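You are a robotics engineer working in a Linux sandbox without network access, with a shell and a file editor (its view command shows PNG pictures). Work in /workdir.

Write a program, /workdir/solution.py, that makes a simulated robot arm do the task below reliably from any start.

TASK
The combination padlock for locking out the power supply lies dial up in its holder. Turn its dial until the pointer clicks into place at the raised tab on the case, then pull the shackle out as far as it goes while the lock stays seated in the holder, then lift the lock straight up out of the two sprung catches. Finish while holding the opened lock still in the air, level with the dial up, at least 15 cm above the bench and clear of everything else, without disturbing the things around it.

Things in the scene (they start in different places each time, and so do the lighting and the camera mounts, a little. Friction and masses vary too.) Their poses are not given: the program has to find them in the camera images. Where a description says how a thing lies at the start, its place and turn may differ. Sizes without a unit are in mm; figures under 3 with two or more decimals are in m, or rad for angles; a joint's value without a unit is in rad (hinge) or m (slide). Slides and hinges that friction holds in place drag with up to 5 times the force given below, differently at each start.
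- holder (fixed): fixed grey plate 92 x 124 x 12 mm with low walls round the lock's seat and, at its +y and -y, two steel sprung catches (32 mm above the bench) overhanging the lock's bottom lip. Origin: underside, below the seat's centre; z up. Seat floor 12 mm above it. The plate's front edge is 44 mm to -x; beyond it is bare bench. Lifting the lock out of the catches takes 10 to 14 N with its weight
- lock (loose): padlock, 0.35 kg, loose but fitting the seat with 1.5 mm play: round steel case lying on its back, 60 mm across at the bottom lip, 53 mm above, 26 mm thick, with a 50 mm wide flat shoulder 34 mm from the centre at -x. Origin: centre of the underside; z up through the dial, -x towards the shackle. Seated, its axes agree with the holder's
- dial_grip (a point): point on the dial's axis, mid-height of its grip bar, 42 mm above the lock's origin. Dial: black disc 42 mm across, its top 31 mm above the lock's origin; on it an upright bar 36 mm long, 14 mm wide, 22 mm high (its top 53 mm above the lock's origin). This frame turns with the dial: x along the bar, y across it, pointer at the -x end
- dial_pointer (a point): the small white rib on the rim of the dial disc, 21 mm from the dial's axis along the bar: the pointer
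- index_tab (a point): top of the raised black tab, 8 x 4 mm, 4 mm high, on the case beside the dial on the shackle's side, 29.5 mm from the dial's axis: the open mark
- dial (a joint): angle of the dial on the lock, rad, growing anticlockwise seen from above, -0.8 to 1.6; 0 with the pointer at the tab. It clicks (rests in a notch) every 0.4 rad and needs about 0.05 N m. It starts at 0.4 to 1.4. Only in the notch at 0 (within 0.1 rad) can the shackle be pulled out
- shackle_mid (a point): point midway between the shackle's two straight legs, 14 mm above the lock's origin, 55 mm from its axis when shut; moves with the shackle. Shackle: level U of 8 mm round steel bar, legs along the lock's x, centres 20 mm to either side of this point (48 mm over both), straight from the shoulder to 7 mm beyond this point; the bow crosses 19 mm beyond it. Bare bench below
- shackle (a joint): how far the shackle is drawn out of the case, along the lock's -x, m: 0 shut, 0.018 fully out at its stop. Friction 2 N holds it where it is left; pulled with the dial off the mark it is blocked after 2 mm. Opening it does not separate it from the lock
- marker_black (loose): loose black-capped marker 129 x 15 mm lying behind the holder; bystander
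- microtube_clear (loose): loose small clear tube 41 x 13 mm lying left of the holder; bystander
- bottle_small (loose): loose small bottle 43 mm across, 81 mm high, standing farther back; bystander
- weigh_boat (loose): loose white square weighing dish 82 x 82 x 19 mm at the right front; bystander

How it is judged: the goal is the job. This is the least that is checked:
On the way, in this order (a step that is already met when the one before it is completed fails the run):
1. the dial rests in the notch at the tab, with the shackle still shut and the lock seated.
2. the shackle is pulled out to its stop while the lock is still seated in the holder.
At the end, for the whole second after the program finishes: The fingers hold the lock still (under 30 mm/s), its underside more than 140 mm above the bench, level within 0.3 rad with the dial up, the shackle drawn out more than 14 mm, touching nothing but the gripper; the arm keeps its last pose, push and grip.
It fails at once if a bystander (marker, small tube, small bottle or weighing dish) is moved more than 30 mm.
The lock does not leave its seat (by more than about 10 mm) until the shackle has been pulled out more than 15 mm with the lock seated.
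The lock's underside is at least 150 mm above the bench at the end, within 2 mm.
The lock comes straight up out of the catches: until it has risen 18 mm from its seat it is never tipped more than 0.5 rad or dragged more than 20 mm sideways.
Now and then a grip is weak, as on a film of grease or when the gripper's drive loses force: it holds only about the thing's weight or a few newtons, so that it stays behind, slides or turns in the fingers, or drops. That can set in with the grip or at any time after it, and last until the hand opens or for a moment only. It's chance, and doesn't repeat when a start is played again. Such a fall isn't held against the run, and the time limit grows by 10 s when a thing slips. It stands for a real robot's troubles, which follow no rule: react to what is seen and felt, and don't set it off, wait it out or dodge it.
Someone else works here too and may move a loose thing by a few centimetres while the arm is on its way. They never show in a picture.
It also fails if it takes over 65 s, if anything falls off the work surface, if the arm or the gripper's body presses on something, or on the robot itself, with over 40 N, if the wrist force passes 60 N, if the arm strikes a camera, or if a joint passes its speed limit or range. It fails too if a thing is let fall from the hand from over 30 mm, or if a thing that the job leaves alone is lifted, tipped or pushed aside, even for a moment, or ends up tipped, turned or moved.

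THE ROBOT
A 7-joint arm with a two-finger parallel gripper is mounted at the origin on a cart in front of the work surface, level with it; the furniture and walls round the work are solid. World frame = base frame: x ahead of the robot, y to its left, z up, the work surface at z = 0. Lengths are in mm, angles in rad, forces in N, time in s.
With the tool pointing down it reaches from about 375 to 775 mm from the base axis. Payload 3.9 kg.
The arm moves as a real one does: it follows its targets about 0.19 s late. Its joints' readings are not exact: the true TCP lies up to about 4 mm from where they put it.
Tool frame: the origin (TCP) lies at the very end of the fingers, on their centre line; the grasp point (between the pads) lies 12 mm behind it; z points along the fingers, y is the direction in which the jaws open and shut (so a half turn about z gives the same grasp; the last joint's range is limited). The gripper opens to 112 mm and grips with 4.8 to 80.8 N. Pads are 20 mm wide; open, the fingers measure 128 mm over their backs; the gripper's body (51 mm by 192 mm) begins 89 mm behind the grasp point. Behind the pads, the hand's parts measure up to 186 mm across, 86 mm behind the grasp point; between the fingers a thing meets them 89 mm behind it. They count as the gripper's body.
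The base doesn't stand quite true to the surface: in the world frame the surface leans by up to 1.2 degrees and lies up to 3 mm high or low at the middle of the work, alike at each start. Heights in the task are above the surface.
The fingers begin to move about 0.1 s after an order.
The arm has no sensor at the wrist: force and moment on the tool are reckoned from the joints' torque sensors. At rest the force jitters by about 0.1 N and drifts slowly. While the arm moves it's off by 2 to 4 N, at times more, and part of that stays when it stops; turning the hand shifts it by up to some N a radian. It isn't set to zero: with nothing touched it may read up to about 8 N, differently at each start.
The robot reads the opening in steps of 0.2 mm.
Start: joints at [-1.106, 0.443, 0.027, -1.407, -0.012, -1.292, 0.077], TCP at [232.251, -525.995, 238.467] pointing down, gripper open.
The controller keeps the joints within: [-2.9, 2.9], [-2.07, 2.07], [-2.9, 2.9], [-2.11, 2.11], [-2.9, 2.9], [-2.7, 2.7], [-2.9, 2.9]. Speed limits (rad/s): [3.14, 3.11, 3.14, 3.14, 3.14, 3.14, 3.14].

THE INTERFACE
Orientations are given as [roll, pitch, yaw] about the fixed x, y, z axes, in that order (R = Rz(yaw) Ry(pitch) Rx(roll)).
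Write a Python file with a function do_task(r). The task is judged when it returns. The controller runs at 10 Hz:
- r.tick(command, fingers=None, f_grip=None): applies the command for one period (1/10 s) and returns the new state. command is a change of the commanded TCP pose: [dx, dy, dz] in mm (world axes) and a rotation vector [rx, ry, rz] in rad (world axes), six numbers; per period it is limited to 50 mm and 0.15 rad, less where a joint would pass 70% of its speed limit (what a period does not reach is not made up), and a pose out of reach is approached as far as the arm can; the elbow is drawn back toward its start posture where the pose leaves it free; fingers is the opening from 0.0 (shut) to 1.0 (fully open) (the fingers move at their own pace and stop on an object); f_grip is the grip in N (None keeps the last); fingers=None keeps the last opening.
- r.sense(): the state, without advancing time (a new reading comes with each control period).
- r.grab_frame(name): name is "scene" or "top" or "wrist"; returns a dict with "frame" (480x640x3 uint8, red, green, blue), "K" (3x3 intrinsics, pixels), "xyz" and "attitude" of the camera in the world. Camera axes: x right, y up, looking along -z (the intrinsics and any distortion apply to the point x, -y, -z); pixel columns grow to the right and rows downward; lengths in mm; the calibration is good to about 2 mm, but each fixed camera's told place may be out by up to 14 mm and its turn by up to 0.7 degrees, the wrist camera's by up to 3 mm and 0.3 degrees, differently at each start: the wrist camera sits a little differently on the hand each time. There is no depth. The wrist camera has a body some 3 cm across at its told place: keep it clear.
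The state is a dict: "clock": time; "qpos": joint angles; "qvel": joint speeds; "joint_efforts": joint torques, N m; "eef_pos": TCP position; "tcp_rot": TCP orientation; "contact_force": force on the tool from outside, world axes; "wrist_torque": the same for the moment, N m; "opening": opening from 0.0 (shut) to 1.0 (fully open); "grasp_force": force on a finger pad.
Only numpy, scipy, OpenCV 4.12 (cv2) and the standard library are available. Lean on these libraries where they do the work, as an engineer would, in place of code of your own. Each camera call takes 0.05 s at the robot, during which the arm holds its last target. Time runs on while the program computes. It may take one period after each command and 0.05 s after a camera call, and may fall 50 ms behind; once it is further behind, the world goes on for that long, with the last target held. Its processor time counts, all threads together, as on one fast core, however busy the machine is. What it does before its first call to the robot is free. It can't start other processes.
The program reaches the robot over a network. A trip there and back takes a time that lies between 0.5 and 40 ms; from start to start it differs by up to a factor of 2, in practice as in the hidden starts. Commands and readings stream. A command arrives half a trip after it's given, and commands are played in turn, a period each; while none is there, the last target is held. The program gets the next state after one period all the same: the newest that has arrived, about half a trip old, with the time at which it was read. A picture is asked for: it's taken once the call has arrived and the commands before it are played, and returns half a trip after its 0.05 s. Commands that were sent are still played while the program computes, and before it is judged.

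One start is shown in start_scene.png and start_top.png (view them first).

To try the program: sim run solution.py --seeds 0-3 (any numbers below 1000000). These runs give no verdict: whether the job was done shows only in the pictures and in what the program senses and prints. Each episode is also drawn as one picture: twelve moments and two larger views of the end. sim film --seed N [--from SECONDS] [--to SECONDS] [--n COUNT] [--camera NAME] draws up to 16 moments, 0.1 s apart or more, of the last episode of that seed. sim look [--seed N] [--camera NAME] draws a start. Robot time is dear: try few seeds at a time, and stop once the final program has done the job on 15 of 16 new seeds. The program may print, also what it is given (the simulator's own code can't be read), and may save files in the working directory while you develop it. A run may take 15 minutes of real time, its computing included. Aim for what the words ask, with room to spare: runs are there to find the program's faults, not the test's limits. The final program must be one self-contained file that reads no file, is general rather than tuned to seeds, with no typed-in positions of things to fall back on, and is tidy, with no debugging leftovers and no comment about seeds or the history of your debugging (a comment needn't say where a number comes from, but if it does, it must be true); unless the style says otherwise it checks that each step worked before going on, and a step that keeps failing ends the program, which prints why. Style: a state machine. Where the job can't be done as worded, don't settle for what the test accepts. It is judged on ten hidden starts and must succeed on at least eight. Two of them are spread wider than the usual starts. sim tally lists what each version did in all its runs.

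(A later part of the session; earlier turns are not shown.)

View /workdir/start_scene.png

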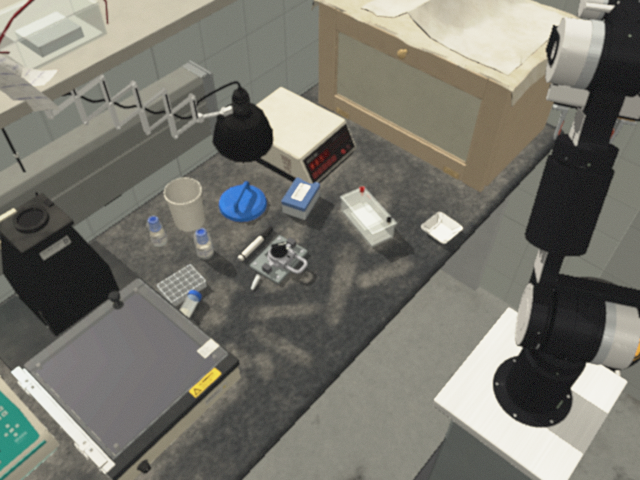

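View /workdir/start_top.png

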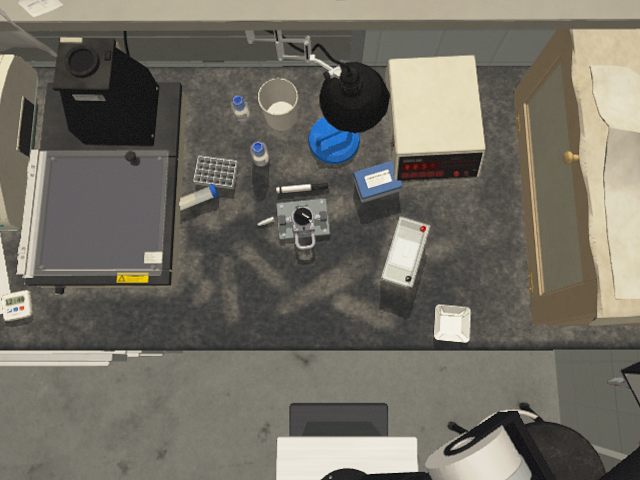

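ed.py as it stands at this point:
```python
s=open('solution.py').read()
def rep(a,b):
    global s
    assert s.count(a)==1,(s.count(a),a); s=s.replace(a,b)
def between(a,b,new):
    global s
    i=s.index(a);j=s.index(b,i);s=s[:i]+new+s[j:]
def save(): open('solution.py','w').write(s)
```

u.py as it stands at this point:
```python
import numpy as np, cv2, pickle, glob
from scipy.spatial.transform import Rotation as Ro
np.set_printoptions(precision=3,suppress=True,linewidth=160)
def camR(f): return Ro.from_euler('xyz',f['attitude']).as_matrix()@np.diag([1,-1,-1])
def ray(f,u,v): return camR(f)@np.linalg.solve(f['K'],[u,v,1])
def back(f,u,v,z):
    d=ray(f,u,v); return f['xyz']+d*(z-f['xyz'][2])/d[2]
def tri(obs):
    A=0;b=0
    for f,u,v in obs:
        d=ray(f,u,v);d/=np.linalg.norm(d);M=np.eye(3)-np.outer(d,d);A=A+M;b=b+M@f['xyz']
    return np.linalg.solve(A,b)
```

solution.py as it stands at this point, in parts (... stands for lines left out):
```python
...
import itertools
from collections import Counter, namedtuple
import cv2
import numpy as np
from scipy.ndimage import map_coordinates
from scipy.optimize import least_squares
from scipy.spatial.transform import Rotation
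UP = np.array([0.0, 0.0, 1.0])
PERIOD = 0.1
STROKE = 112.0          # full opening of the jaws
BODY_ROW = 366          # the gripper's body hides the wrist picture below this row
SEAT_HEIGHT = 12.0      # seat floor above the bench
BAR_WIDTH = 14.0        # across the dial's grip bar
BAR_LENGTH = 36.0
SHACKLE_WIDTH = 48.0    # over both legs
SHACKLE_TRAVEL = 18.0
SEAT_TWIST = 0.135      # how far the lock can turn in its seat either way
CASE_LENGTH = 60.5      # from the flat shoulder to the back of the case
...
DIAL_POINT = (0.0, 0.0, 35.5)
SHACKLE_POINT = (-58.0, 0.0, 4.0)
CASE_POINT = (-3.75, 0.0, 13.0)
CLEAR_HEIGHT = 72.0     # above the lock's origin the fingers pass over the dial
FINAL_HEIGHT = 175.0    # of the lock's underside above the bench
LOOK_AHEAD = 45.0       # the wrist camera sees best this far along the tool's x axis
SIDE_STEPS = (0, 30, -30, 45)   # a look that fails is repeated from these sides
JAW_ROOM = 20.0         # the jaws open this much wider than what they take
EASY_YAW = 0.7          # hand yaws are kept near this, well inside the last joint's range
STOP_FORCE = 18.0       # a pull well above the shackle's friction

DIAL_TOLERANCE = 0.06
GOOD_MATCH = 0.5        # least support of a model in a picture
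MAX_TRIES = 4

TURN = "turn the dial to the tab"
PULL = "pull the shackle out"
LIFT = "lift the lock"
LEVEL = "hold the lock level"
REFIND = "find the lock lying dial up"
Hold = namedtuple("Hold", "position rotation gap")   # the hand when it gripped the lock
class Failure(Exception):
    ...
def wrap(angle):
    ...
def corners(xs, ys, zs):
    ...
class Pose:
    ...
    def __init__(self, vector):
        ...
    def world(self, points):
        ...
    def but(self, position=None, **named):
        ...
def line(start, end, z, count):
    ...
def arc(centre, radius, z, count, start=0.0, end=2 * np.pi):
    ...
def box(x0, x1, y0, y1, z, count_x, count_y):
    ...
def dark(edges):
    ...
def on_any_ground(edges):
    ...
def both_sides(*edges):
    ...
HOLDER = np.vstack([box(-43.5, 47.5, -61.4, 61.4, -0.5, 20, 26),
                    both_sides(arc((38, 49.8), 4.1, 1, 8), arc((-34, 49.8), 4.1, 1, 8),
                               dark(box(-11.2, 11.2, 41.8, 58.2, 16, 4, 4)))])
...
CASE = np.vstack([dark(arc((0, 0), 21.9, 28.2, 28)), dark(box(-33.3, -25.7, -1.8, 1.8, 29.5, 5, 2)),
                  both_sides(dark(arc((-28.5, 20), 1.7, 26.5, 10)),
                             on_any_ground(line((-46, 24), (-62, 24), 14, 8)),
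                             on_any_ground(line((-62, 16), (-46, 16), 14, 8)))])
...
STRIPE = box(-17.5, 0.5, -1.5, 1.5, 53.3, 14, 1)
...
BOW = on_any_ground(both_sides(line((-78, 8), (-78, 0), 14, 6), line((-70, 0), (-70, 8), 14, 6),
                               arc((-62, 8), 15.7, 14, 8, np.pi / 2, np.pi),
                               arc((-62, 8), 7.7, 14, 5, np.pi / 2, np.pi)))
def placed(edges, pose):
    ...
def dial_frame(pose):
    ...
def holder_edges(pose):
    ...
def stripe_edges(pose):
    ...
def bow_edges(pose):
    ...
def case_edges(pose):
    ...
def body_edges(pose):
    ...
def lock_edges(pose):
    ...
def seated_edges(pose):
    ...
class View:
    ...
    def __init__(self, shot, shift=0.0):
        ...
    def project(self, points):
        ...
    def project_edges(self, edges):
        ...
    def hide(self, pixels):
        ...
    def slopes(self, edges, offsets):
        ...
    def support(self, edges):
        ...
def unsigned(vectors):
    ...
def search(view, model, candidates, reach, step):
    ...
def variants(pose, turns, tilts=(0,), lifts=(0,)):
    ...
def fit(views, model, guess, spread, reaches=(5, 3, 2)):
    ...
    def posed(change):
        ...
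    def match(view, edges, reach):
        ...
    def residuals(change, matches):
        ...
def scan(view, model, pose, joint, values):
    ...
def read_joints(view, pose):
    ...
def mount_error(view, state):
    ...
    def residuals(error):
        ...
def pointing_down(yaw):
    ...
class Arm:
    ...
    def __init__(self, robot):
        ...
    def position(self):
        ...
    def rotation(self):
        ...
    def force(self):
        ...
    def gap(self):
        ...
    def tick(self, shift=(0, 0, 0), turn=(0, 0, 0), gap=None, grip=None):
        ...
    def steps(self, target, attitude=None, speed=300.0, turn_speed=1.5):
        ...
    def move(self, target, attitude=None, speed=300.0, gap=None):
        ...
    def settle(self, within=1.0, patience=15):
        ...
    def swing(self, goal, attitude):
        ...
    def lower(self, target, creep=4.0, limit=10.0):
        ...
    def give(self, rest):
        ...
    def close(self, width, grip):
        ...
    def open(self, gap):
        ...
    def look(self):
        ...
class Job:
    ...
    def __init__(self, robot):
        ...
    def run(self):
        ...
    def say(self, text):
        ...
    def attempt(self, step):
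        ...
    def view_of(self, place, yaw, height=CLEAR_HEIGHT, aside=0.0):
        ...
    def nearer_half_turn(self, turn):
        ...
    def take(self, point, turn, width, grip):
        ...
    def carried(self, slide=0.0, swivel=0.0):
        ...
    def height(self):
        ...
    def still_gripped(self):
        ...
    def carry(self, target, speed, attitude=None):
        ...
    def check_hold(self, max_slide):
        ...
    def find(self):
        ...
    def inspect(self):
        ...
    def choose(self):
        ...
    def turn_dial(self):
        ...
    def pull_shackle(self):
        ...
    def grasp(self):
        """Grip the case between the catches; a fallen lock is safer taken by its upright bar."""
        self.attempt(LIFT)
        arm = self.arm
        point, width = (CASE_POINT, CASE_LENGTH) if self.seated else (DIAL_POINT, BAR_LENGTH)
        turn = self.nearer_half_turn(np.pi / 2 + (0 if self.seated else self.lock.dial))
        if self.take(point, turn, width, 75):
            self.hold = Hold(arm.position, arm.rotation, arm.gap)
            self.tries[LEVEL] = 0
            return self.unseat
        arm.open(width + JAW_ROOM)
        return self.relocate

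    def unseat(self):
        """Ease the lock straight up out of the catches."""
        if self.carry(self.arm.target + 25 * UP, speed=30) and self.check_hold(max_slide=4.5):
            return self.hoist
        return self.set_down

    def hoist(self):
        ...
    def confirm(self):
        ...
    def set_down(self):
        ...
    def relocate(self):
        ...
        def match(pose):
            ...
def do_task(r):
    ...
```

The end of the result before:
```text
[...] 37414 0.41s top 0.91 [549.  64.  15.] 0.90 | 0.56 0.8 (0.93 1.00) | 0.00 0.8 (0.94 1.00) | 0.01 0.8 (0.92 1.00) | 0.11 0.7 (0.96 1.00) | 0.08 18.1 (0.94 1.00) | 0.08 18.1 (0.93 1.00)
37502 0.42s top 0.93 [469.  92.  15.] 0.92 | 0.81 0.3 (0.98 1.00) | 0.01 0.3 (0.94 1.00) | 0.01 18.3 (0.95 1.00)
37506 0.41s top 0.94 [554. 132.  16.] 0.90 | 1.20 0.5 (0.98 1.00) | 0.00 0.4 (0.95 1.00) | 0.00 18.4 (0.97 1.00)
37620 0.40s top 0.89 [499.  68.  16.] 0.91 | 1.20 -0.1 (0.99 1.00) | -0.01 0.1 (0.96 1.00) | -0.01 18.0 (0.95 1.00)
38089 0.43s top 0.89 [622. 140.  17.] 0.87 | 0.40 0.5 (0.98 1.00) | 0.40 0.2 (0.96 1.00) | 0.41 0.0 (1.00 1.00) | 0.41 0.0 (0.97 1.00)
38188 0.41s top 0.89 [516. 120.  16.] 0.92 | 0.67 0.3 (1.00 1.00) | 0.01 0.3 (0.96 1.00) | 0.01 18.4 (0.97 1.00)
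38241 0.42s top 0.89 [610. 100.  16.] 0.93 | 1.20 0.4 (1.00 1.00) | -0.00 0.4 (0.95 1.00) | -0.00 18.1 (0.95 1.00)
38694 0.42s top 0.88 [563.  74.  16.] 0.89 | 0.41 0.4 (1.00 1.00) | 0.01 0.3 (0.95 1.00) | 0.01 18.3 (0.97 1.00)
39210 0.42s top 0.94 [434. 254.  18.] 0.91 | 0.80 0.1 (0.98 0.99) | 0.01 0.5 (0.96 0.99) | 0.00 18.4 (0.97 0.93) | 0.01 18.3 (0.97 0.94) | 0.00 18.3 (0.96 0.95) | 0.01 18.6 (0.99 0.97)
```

```bash
cd /workdir; sed -i 's/^GOOD_MATCH = 0.5 /GOOD_MATCH = 0.65/' solution.py; grep ^GOOD solution.py; cat solution.py wrap.txt drop.txt > dev.py;  sim run dev.py --seeds 1005-1006 | sed 's/peaks (.*): //'; (cat solution.py wrap.txt fault.txt; echo "MODES=['offdrop']") > dev.py; sim run dev.py --seeds 35 | sed 's/peaks (.*): //'
```

```text
GOOD_MATCH = 0.65       # least support of a model in a picture
seed 1005: ran (49.28 s, 3.11 s of it while the program computed)
  {'wrist_N': 17.83, 'joint_speed': 0.44}
  printed:
      5.7 s  dial at 0.80 rad, shackle out 0.0 mm, lock seated
     14.0 s  dial at 0.01 rad, shackle out 0.0 mm, lock seated
     22.3 s  dial at 0.01 rad, shackle out 17.9 mm, lock seated
     29.3 s  in the hand: slid 0.2 mm, tilt 0.03 rad, match 0.82
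    DROP at 189.1471347393407 31.0917
     31.3 s  in the hand: slid 10.5 mm, tilt 0.19 rad, match 0.27
     31.5 s  the lock has slipped
     39.4 s  lock 11 mm from its seat, tilt 0.23 rad, match 0.98
     39.4 s  dial at 0.00 rad, shackle out 16.8 mm, lock out of its seat
     45.4 s  in the hand: slid 3.3 mm, tilt 0.21 rad, match 0.98
     47.4 s  in the hand: slid 3.0 mm, tilt 0.01 rad, match 0.94
     47.8 s  in the hand: slid 3.2 mm, tilt 0.01 rad, match 0.93
     47.9 s  done: holding the open lock 174 mm above the bench
    log 36539
seed 1006: ran (48.28 s, 3.06 s of it while the program computed)
  {'wrist_N': 19.8, 'joint_speed': 0.5}
  printed:
      6.2 s  dial at 0.80 rad, shackle out 0.1 mm, lock seated
     14.3 s  dial at 0.01 rad, shackle out -0.1 mm, lock seated
     22.5 s  dial at 0.01 rad, shackle out 18.1 mm, lock seated
     29.8 s  in the hand: slid 0.8 mm, tilt 0.02 rad, match 0.93
    DROP at 131.20546155918706 30.9833
     31.2 s  the lock has slipped
     38.6 s  lock 12 mm from its seat, tilt 0.23 rad, match 0.97
     38.6 s  dial at 0.01 rad, shackle out 17.3 mm, lock out of its seat
     44.4 s  in the hand: slid 3.2 mm, tilt 0.21 rad, match 0.90
     46.4 s  in the hand: slid 3.1 mm, tilt 0.01 rad, match 0.97
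     46.8 s  in the hand: slid 3.1 mm, tilt 0.01 rad, match 0.99
     47.0 s  done: holding the open lock 174 mm above the bench
    log 39210
seed 1005 drawn, picture: /workdir/pics/film_53_1005.png
seed 1006 drawn, picture: /workdir/pics/film_53_1006.png
2 run
seed 35: ran (58.82 s, 10.53 s of it while the program computed)
  {'wrist_N': 18.7, 'joint_speed': 0.39}
  printed:
    FAULT offdrop
      5.9 s  dial at 1.20 rad, shackle out 0.4 mm, lock seated
     15.1 s  dial at 0.01 rad, shackle out 0.4 mm, lock seated
     23.3 s  dial at 0.00 rad, shackle out 18.2 mm, lock seated
     30.4 s  in the hand: slid 2.2 mm, tilt 0.01 rad, match 0.92
     32.5 s  the lock has slipped
     40.9 s  lock 109 mm from its seat, tilt 0.56 rad, match 0.37
     46.5 s  lock 65 mm from its seat, tilt 0.38 rad, match 0.41
     51.9 s  lock 81 mm from its seat, tilt 0.14 rad, match 0.40
     57.2 s  lock 73 mm from its seat, tilt 0.33 rad, match 0.32
    Stopped: could not find the lock lying dial up in 4 tries.
    log 36703
seed 35 drawn, picture: /workdir/pics/film_54_35.png
1 run
```

```bash
cd /workdir; cat > e9.py <<'E'
from ed import *
rep("""            self.tries[LEVEL] = 0
            return self.unseat
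""","""            if self.check_hold(max_slide=7.0):
                self.lock = self.held       # slides are counted from here
                self.tries[LEVEL] = 0
                return self.unseat
""")
rep("max_slide=4.5","max_slide=4.0")
save()
E
python3 e9.py; sim run solution.py --seeds 2000-2007 > f2.txt; sim run solution.py --seeds 2008-2015 >> f2.txt; sed 's/peaks (.*): //' f2.txt | grep -v -e printed -e drawn
```

```text
seed 2000: ran (34.18 s, 0.76 s of it while the program computed)
  {'wrist_N': 21.26, 'joint_speed': 0.4}
      6.7 s  dial at 0.80 rad, shackle out 0.2 mm, lock seated
     15.0 s  dial at 0.01 rad, shackle out 0.0 mm, lock seated
     23.1 s  dial at 0.01 rad, shackle out 18.0 mm, lock seated
     28.4 s  in the hand: slid -0.3 mm, tilt 0.02 rad, match 0.91
     30.3 s  in the hand: slid 0.1 mm, tilt 0.02 rad, match 0.91
     32.3 s  in the hand: slid 0.0 mm, tilt 0.00 rad, match 0.90
     32.7 s  in the hand: slid 0.2 mm, tilt 0.00 rad, match 0.90
     32.9 s  done: holding the open lock 175 mm above the bench
seed 2001: ran (34.46 s, 0.76 s of it while the program computed)
  {'wrist_N': 18.52, 'joint_speed': 0.4}
      6.2 s  dial at 1.20 rad, shackle out 0.1 mm, lock seated
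     15.2 s  dial at 0.00 rad, shackle out 0.1 mm, lock seated
     23.4 s  dial at 0.00 rad, shackle out 17.8 mm, lock seated
     28.8 s  in the hand: slid 0.1 mm, tilt 0.02 rad, match 0.90
     30.6 s  in the hand: slid 0.0 mm, tilt 0.02 rad, match 0.85
     32.6 s  in the hand: slid -0.1 mm, tilt 0.00 rad, match 0.83
     33.0 s  in the hand: slid 0.1 mm, tilt 0.00 rad, match 0.82
     33.1 s  done: holding the open lock 175 mm above the bench
seed 2002: ran (34.15 s, 0.8 s of it while the program computed)
  {'wrist_N': 19.96, 'joint_speed': 0.41}
      6.9 s  dial at 0.65 rad, shackle out 0.1 mm, lock seated
     15.0 s  dial at -0.00 rad, shackle out 0.5 mm, lock seated
     23.0 s  dial at -0.00 rad, shackle out 18.3 mm, lock seated
     28.3 s  in the hand: slid 0.5 mm, tilt 0.03 rad, match 0.92
     30.2 s  in the hand: slid 4.0 mm, tilt 0.02 rad, match 0.93
     32.2 s  in the hand: slid 4.0 mm, tilt 0.01 rad, match 0.95
     32.6 s  in the hand: slid 4.2 mm, tilt 0.01 rad, match 0.95
     32.8 s  done: holding the open lock 175 mm above the bench
seed 2003: ran (32.81 s, 0.76 s of it while the program computed)
  {'wrist_N': 19.98, 'joint_speed': 0.41}
      5.5 s  dial at 0.72 rad, shackle out 0.4 mm, lock seated
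     13.5 s  dial at 0.00 rad, shackle out 0.6 mm, lock seated
     21.6 s  dial at 0.01 rad, shackle out 18.6 mm, lock seated
     27.0 s  in the hand: slid -0.7 mm, tilt 0.02 rad, match 0.91
     28.9 s  in the hand: slid -0.3 mm, tilt 0.02 rad, match 0.92
     30.9 s  in the hand: slid -0.3 mm, tilt 0.00 rad, match 0.93
     31.3 s  in the hand: slid -0.1 mm, tilt 0.00 rad, match 0.93
     31.5 s  done: holding the open lock 175 mm above the bench
seed 2004: ran (34.98 s, 0.8 s of it while the program computed)
  {'wrist_N': 18.33, 'joint_speed': 0.4}
      6.8 s  dial at 0.89 rad, shackle out 0.2 mm, lock seated
     15.9 s  dial at 0.01 rad, shackle out 0.1 mm, lock seated
     24.0 s  dial at 0.01 rad, shackle out 18.1 mm, lock seated
     29.3 s  in the hand: slid -0.4 mm, tilt 0.02 rad, match 0.94
     31.1 s  in the hand: slid -0.2 mm, tilt 0.02 rad, match 0.92
     33.1 s  in the hand: slid -0.2 mm, tilt 0.00 rad, match 0.93
     33.5 s  in the hand: slid -0.1 mm, tilt 0.00 rad, match 0.93
     33.7 s  done: holding the open lock 175 mm above the bench
seed 2005: ran (34.61 s, 0.72 s of it while the program computed)
  {'wrist_N': 17.09, 'joint_speed': 0.39}
      6.5 s  dial at 1.12 rad, shackle out 0.3 mm, lock seated
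     15.4 s  dial at 0.00 rad, shackle out 0.3 mm, lock seated
     23.7 s  dial at 0.00 rad, shackle out 18.3 mm, lock seated
     28.9 s  in the hand: slid -0.9 mm, tilt 0.03 rad, match 0.89
     30.8 s  in the hand: slid -0.4 mm, tilt 0.02 rad, match 0.89
     32.7 s  in the hand: slid -0.3 mm, tilt 0.00 rad, match 0.88
     33.1 s  in the hand: slid -0.2 mm, tilt 0.00 rad, match 0.88
     33.3 s  done: holding the open lock 175 mm above the bench
seed 2006: ran (35.11 s, 0.69 s of it while the program computed)
  {'wrist_N': 17.97, 'joint_speed': 0.4}
      7.0 s  dial at 0.81 rad, shackle out 0.1 mm, lock seated
     15.9 s  dial at 0.02 rad, shackle out 0.2 mm, lock seated
     24.1 s  dial at 0.01 rad, shackle out 18.1 mm, lock seated
     29.4 s  in the hand: slid 0.3 mm, tilt 0.02 rad, match 0.91
     31.2 s  in the hand: slid -0.3 mm, tilt 0.02 rad, match 0.88
     33.2 s  in the hand: slid -0.1 mm, tilt 0.00 rad, match 0.87
     33.6 s  in the hand: slid -0.2 mm, tilt 0.00 rad, match 0.86
     33.8 s  done: holding the open lock 175 mm above the bench
seed 2007: ran (33.53 s, 0.79 s of it while the program computed)
  {'wrist_N': 19.16, 'joint_speed': 0.4}
      6.4 s  dial at 0.49 rad, shackle out 0.4 mm, lock seated
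     14.0 s  dial at 0.01 rad, shackle out 0.2 mm, lock seated
     22.5 s  dial at 0.01 rad, shackle out 18.1 mm, lock seated
     27.8 s  in the hand: slid -0.3 mm, tilt 0.02 rad, match 0.89
     29.6 s  in the hand: slid -0.3 mm, tilt 0.02 rad, match 0.89
     31.6 s  in the hand: slid -0.4 mm, tilt 0.00 rad, match 0.87
     32.0 s  in the hand: slid -0.1 mm, tilt 0.00 rad, match 0.87
     32.2 s  done: holding the open lock 175 mm above the bench
8 run
seed 2008: ran (34.22 s, 0.8 s of it while the program computed)
  {'wrist_N': 18.02, 'joint_speed': 0.41}
      6.0 s  dial at 1.21 rad, shackle out 0.3 mm, lock seated
     15.2 s  dial at 0.01 rad, shackle out 0.2 mm, lock seated
     23.2 s  dial at 0.01 rad, shackle out 18.2 mm, lock seated
     28.5 s  in the hand: slid 0.9 mm, tilt 0.02 rad, match 0.92
     30.3 s  in the hand: slid -0.1 mm, tilt 0.02 rad, match 0.91
     32.3 s  in the hand: slid -0.1 mm, tilt 0.00 rad, match 0.92
     32.7 s  in the hand: slid -0.0 mm, tilt 0.00 rad, match 0.91
     32.9 s  done: holding the open lock 175 mm above the bench
seed 2009: ran (40.99 s, 0.93 s of it while the program computed)
  {'wrist_N': 22.5, 'joint_speed': 0.54}
      6.9 s  dial at 0.81 rad, shackle out 0.5 mm, lock seated
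     15.2 s  dial at 0.01 rad, shackle out 0.8 mm, lock seated
     23.3 s  dial at 0.00 rad, shackle out 9.2 mm, lock seated
     29.9 s  dial at 0.01 rad, shackle out 9.1 mm, lock seated
     35.2 s  in the hand: slid 1.0 mm, tilt 0.01 rad, match 0.92
     37.1 s  in the hand: slid -0.1 mm, tilt 0.01 rad, match 0.91
     39.1 s  in the hand: slid -0.0 mm, tilt 0.00 rad, match 0.92
     39.5 s  in the hand: slid 0.1 mm, tilt 0.00 rad, match 0.92
     39.7 s  done: holding the open lock 175 mm above the bench
seed 2010: ran (37.68 s, 0.8 s of it while the program computed)
  {'wrist_N': 21.02, 'joint_speed': 0.41}
      6.9 s  dial at 1.20 rad, shackle out 0.6 mm, lock seated
     17.0 s  dial at 0.01 rad, shackle out 0.4 mm, lock seated
     26.2 s  dial at 0.00 rad, shackle out 19.0 mm, lock seated
     31.9 s  in the hand: slid 0.2 mm, tilt 0.02 rad, match 0.92
     33.8 s  in the hand: slid 0.1 mm, tilt 0.02 rad, match 0.88
     35.8 s  in the hand: slid 0.2 mm, tilt 0.00 rad, match 0.86
     36.2 s  in the hand: slid 0.2 mm, tilt 0.00 rad, match 0.87
     36.3 s  done: holding the open lock 175 mm above the bench
seed 2011: ran (34.55 s, 0.87 s of it while the program computed)
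  {'wrist_N': 18.57, 'joint_speed': 0.4}
      5.8 s  dial at 1.20 rad, shackle out 0.4 mm, lock seated
     15.6 s  dial at -0.00 rad, shackle out 0.5 mm, lock seated
     23.5 s  dial at 0.00 rad, shackle out 18.5 mm, lock seated
     28.8 s  in the hand: slid -0.9 mm, tilt 0.02 rad, match 0.91
     30.7 s  in the hand: slid -0.2 mm, tilt 0.02 rad, match 0.91
     32.7 s  in the hand: slid -0.1 mm, tilt 0.00 rad, match 0.92
     33.0 s  in the hand: slid -0.0 mm, tilt 0.00 rad, match 0.91
     33.2 s  done: holding the open lock 175 mm above the bench
seed 2012: ran (33.17 s, 0.79 s of it while the program computed)
  {'wrist_N': 17.26, 'joint_speed': 0.4}
      5.3 s  dial at 0.81 rad, shackle out -0.2 mm, lock seated
     14.1 s  dial at 0.01 rad, shackle out 0.1 mm, lock seated
     22.1 s  dial at 0.01 rad, shackle out 18.2 mm, lock seated
     27.4 s  in the hand: slid 0.8 mm, tilt 0.02 rad, match 0.92
     29.3 s  in the hand: slid -0.2 mm, tilt 0.02 rad, match 0.93
     31.3 s  in the hand: slid -0.2 mm, tilt 0.00 rad, match 0.93
     31.7 s  in the hand: slid 0.0 mm, tilt 0.00 rad, match 0.92
     31.9 s  done: holding the open lock 175 mm above the bench
seed 2013: ran (35.23 s, 0.79 s of it while the program computed)
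  {'wrist_N': 18.64, 'joint_speed': 0.4}
      6.0 s  dial at 1.30 rad, shackle out 0.3 mm, lock seated
     15.8 s  dial at 0.00 rad, shackle out 0.3 mm, lock seated
     24.2 s  dial at 0.00 rad, shackle out 18.4 mm, lock seated
     29.5 s  in the hand: slid -0.1 mm, tilt 0.02 rad, match 0.93
     31.4 s  in the hand: slid -0.1 mm, tilt 0.02 rad, match 0.93
     33.3 s  in the hand: slid -0.1 mm, tilt 0.00 rad, match 0.93
     33.7 s  in the hand: slid 0.1 mm, tilt 0.00 rad, match 0.93
     33.9 s  done: holding the open lock 175 mm above the bench
seed 2014: ran (34.55 s, 0.82 s of it while the program computed)
  {'wrist_N': 17.71, 'joint_speed': 0.4}
      5.6 s  dial at 1.20 rad, shackle out 0.1 mm, lock seated
     15.4 s  dial at 0.00 rad, shackle out 0.1 mm, lock seated
     23.5 s  dial at 0.00 rad, shackle out 18.1 mm, lock seated
     28.8 s  in the hand: slid 0.6 mm, tilt 0.02 rad, match 0.93
     30.7 s  in the hand: slid -0.4 mm, tilt 0.02 rad, match 0.92
     32.7 s  in the hand: slid -0.5 mm, tilt 0.00 rad, match 0.92
     33.0 s  in the hand: slid -0.3 mm, tilt 0.00 rad, match 0.91
     33.2 s  done: holding the open lock 175 mm above the bench
seed 2015: ran (35.7 s, 0.73 s of it while the program computed)
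  {'wrist_N': 18.52, 'joint_speed': 0.39}
      6.8 s  dial at 1.20 rad, shackle out -0.1 mm, lock seated
     16.1 s  dial at -0.00 rad, shackle out 0.1 mm, lock seated
     24.6 s  dial at 0.00 rad, shackle out 18.2 mm, lock seated
     29.9 s  in the hand: slid -0.8 mm, tilt 0.03 rad, match 0.90
     31.8 s  in the hand: slid -0.1 mm, tilt 0.02 rad, match 0.90
     33.8 s  in the hand: slid -0.3 mm, tilt 0.00 rad, match 0.89
     34.2 s  in the hand: slid -0.2 mm, tilt 0.00 rad, match 0.89
     34.4 s  done: holding the open lock 175 mm above the bench
8 run
```

```bash
cd /workdir; cp pics/film_*_2009.png f9.png; python3 -c "
from u import *
a=[cv2.putText(cv2.resize(cv2.imread(glob.glob('pics/film_*_%d.png'%s)[0])[675:,:600],(480,360)),str(s),(5,345),0,.8,(0,255,0),2) for s in range(2000,2016)]
cv2.imwrite('m.png',np.vstack([np.hstack(a[i:i+4]) for i in range(0,16,4)]))"; sim film --seed 2009 --from 19 --to 31 --n 12 --camera wrist
```

View /workdir/m.png

View /workdir/f9.png

```text
picture: /workdir/pics/part_0_2009.png
```

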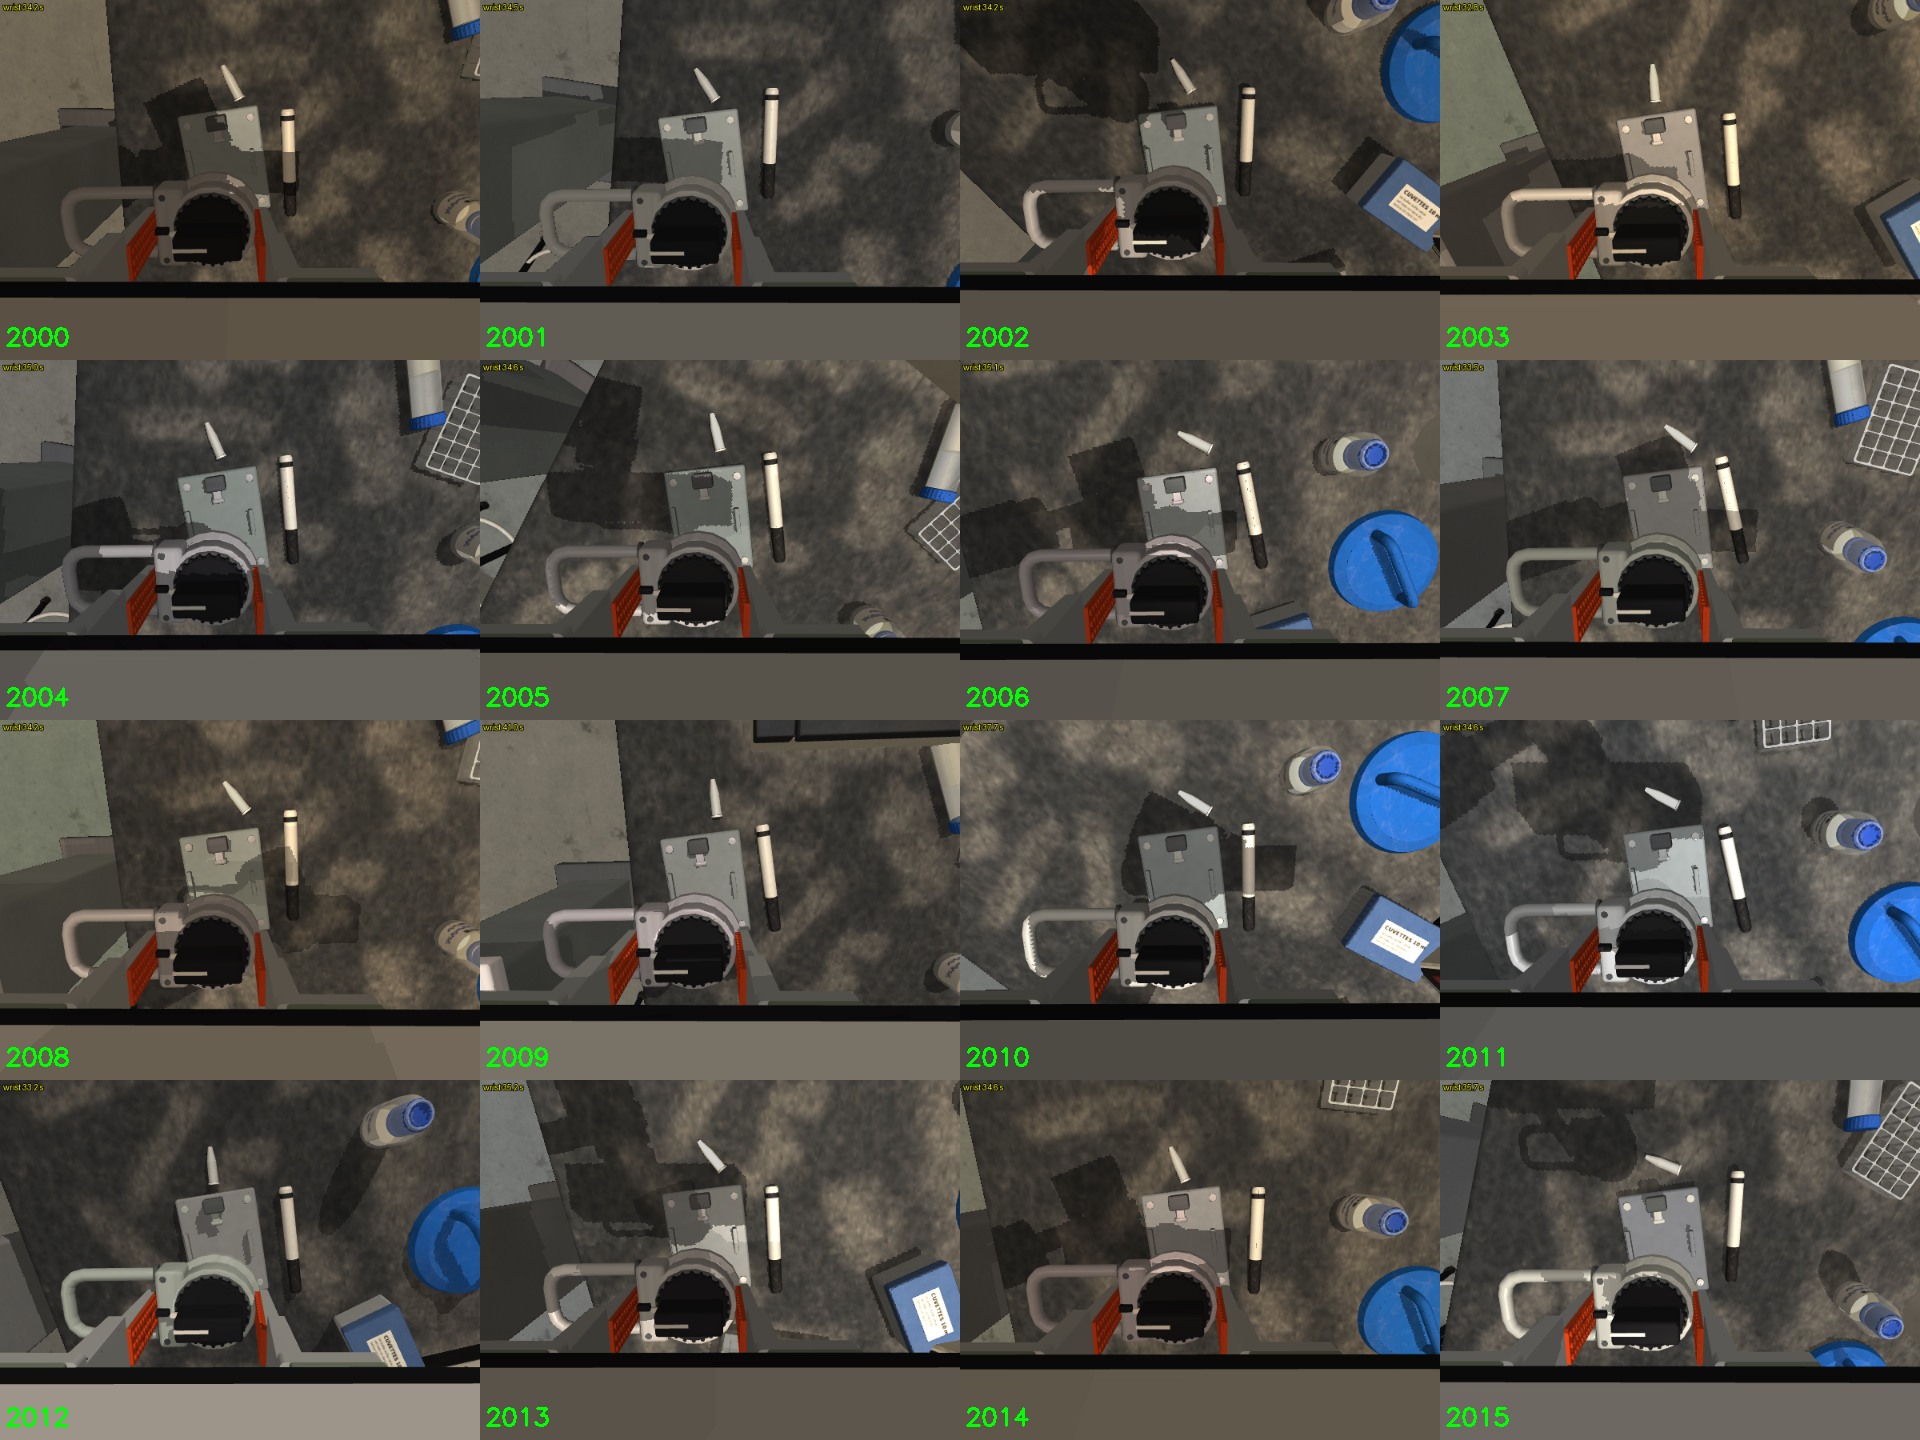

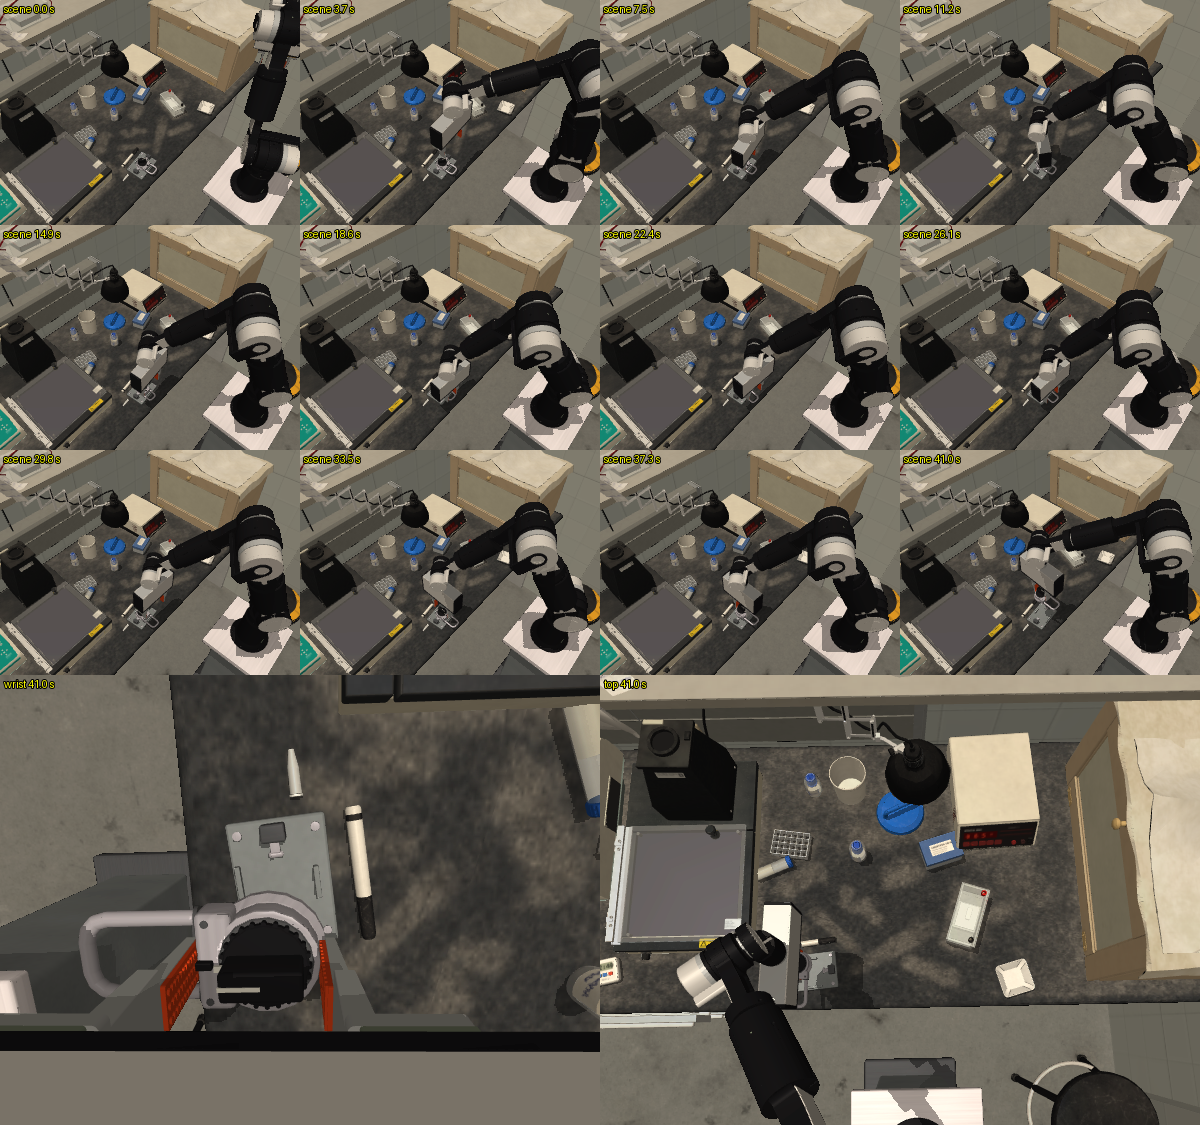

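```bash
cd /workdir; sim tally | tail -8; rm -rf d __pycache__ base.py dev.py old.py e[1-9].py ed.py fr.py o.py p0.py p1.py rp.py t[1-6].py tr.py u.py wrap.txt drop.txt fault.txt f1.txt f2.txt x.txt f6.png f9.png m.png; ls; grep -n -i -E "seed|pickle|debug" solution.py; wc -l solution.py
```

```text
version 8, dev.py: 6 runs, on seeds 30-35; peak wrist force 23 N, highest fall 120 mm, largest shift of a thing to be left alone 0 mm
version 9, dev.py: 3 runs, on seeds 34-36; peak wrist force 20 N, highest fall 72 mm, largest shift of a thing to be left alone 0 mm
version 10, dev.py: 3 runs, on seeds 37-39; peak wrist force 20 N, highest fall 104 mm, largest shift of a thing to be left alone 0 mm
version 11, solution.py: 8 runs, on seeds 1000-1007; peak wrist force 27 N, highest fall 0 mm, largest shift of a thing to be left alone 0 mm
version 12, dev.py: 1 runs, on seeds 1006; peak wrist force 24 N, highest fall 0 mm, largest shift of a thing to be left alone 0 mm
version 13, dev.py: 2 runs, on seeds 1005-1006; peak wrist force 20 N, highest fall 129 mm, largest shift of a thing to be left alone 0 mm
version 14, dev.py: 1 runs, on seeds 35; peak wrist force 19 N, highest fall 114 mm, largest shift of a thing to be left alone 0 mm
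version 15, solution.py as it stands: 16 runs, on seeds 2000-2015; peak wrist force 22 N, highest fall 0 mm, largest shift of a thing to be left alone 0 mm
pics
solution.py
start_scene.png
start_top.png
757 solution.py
```

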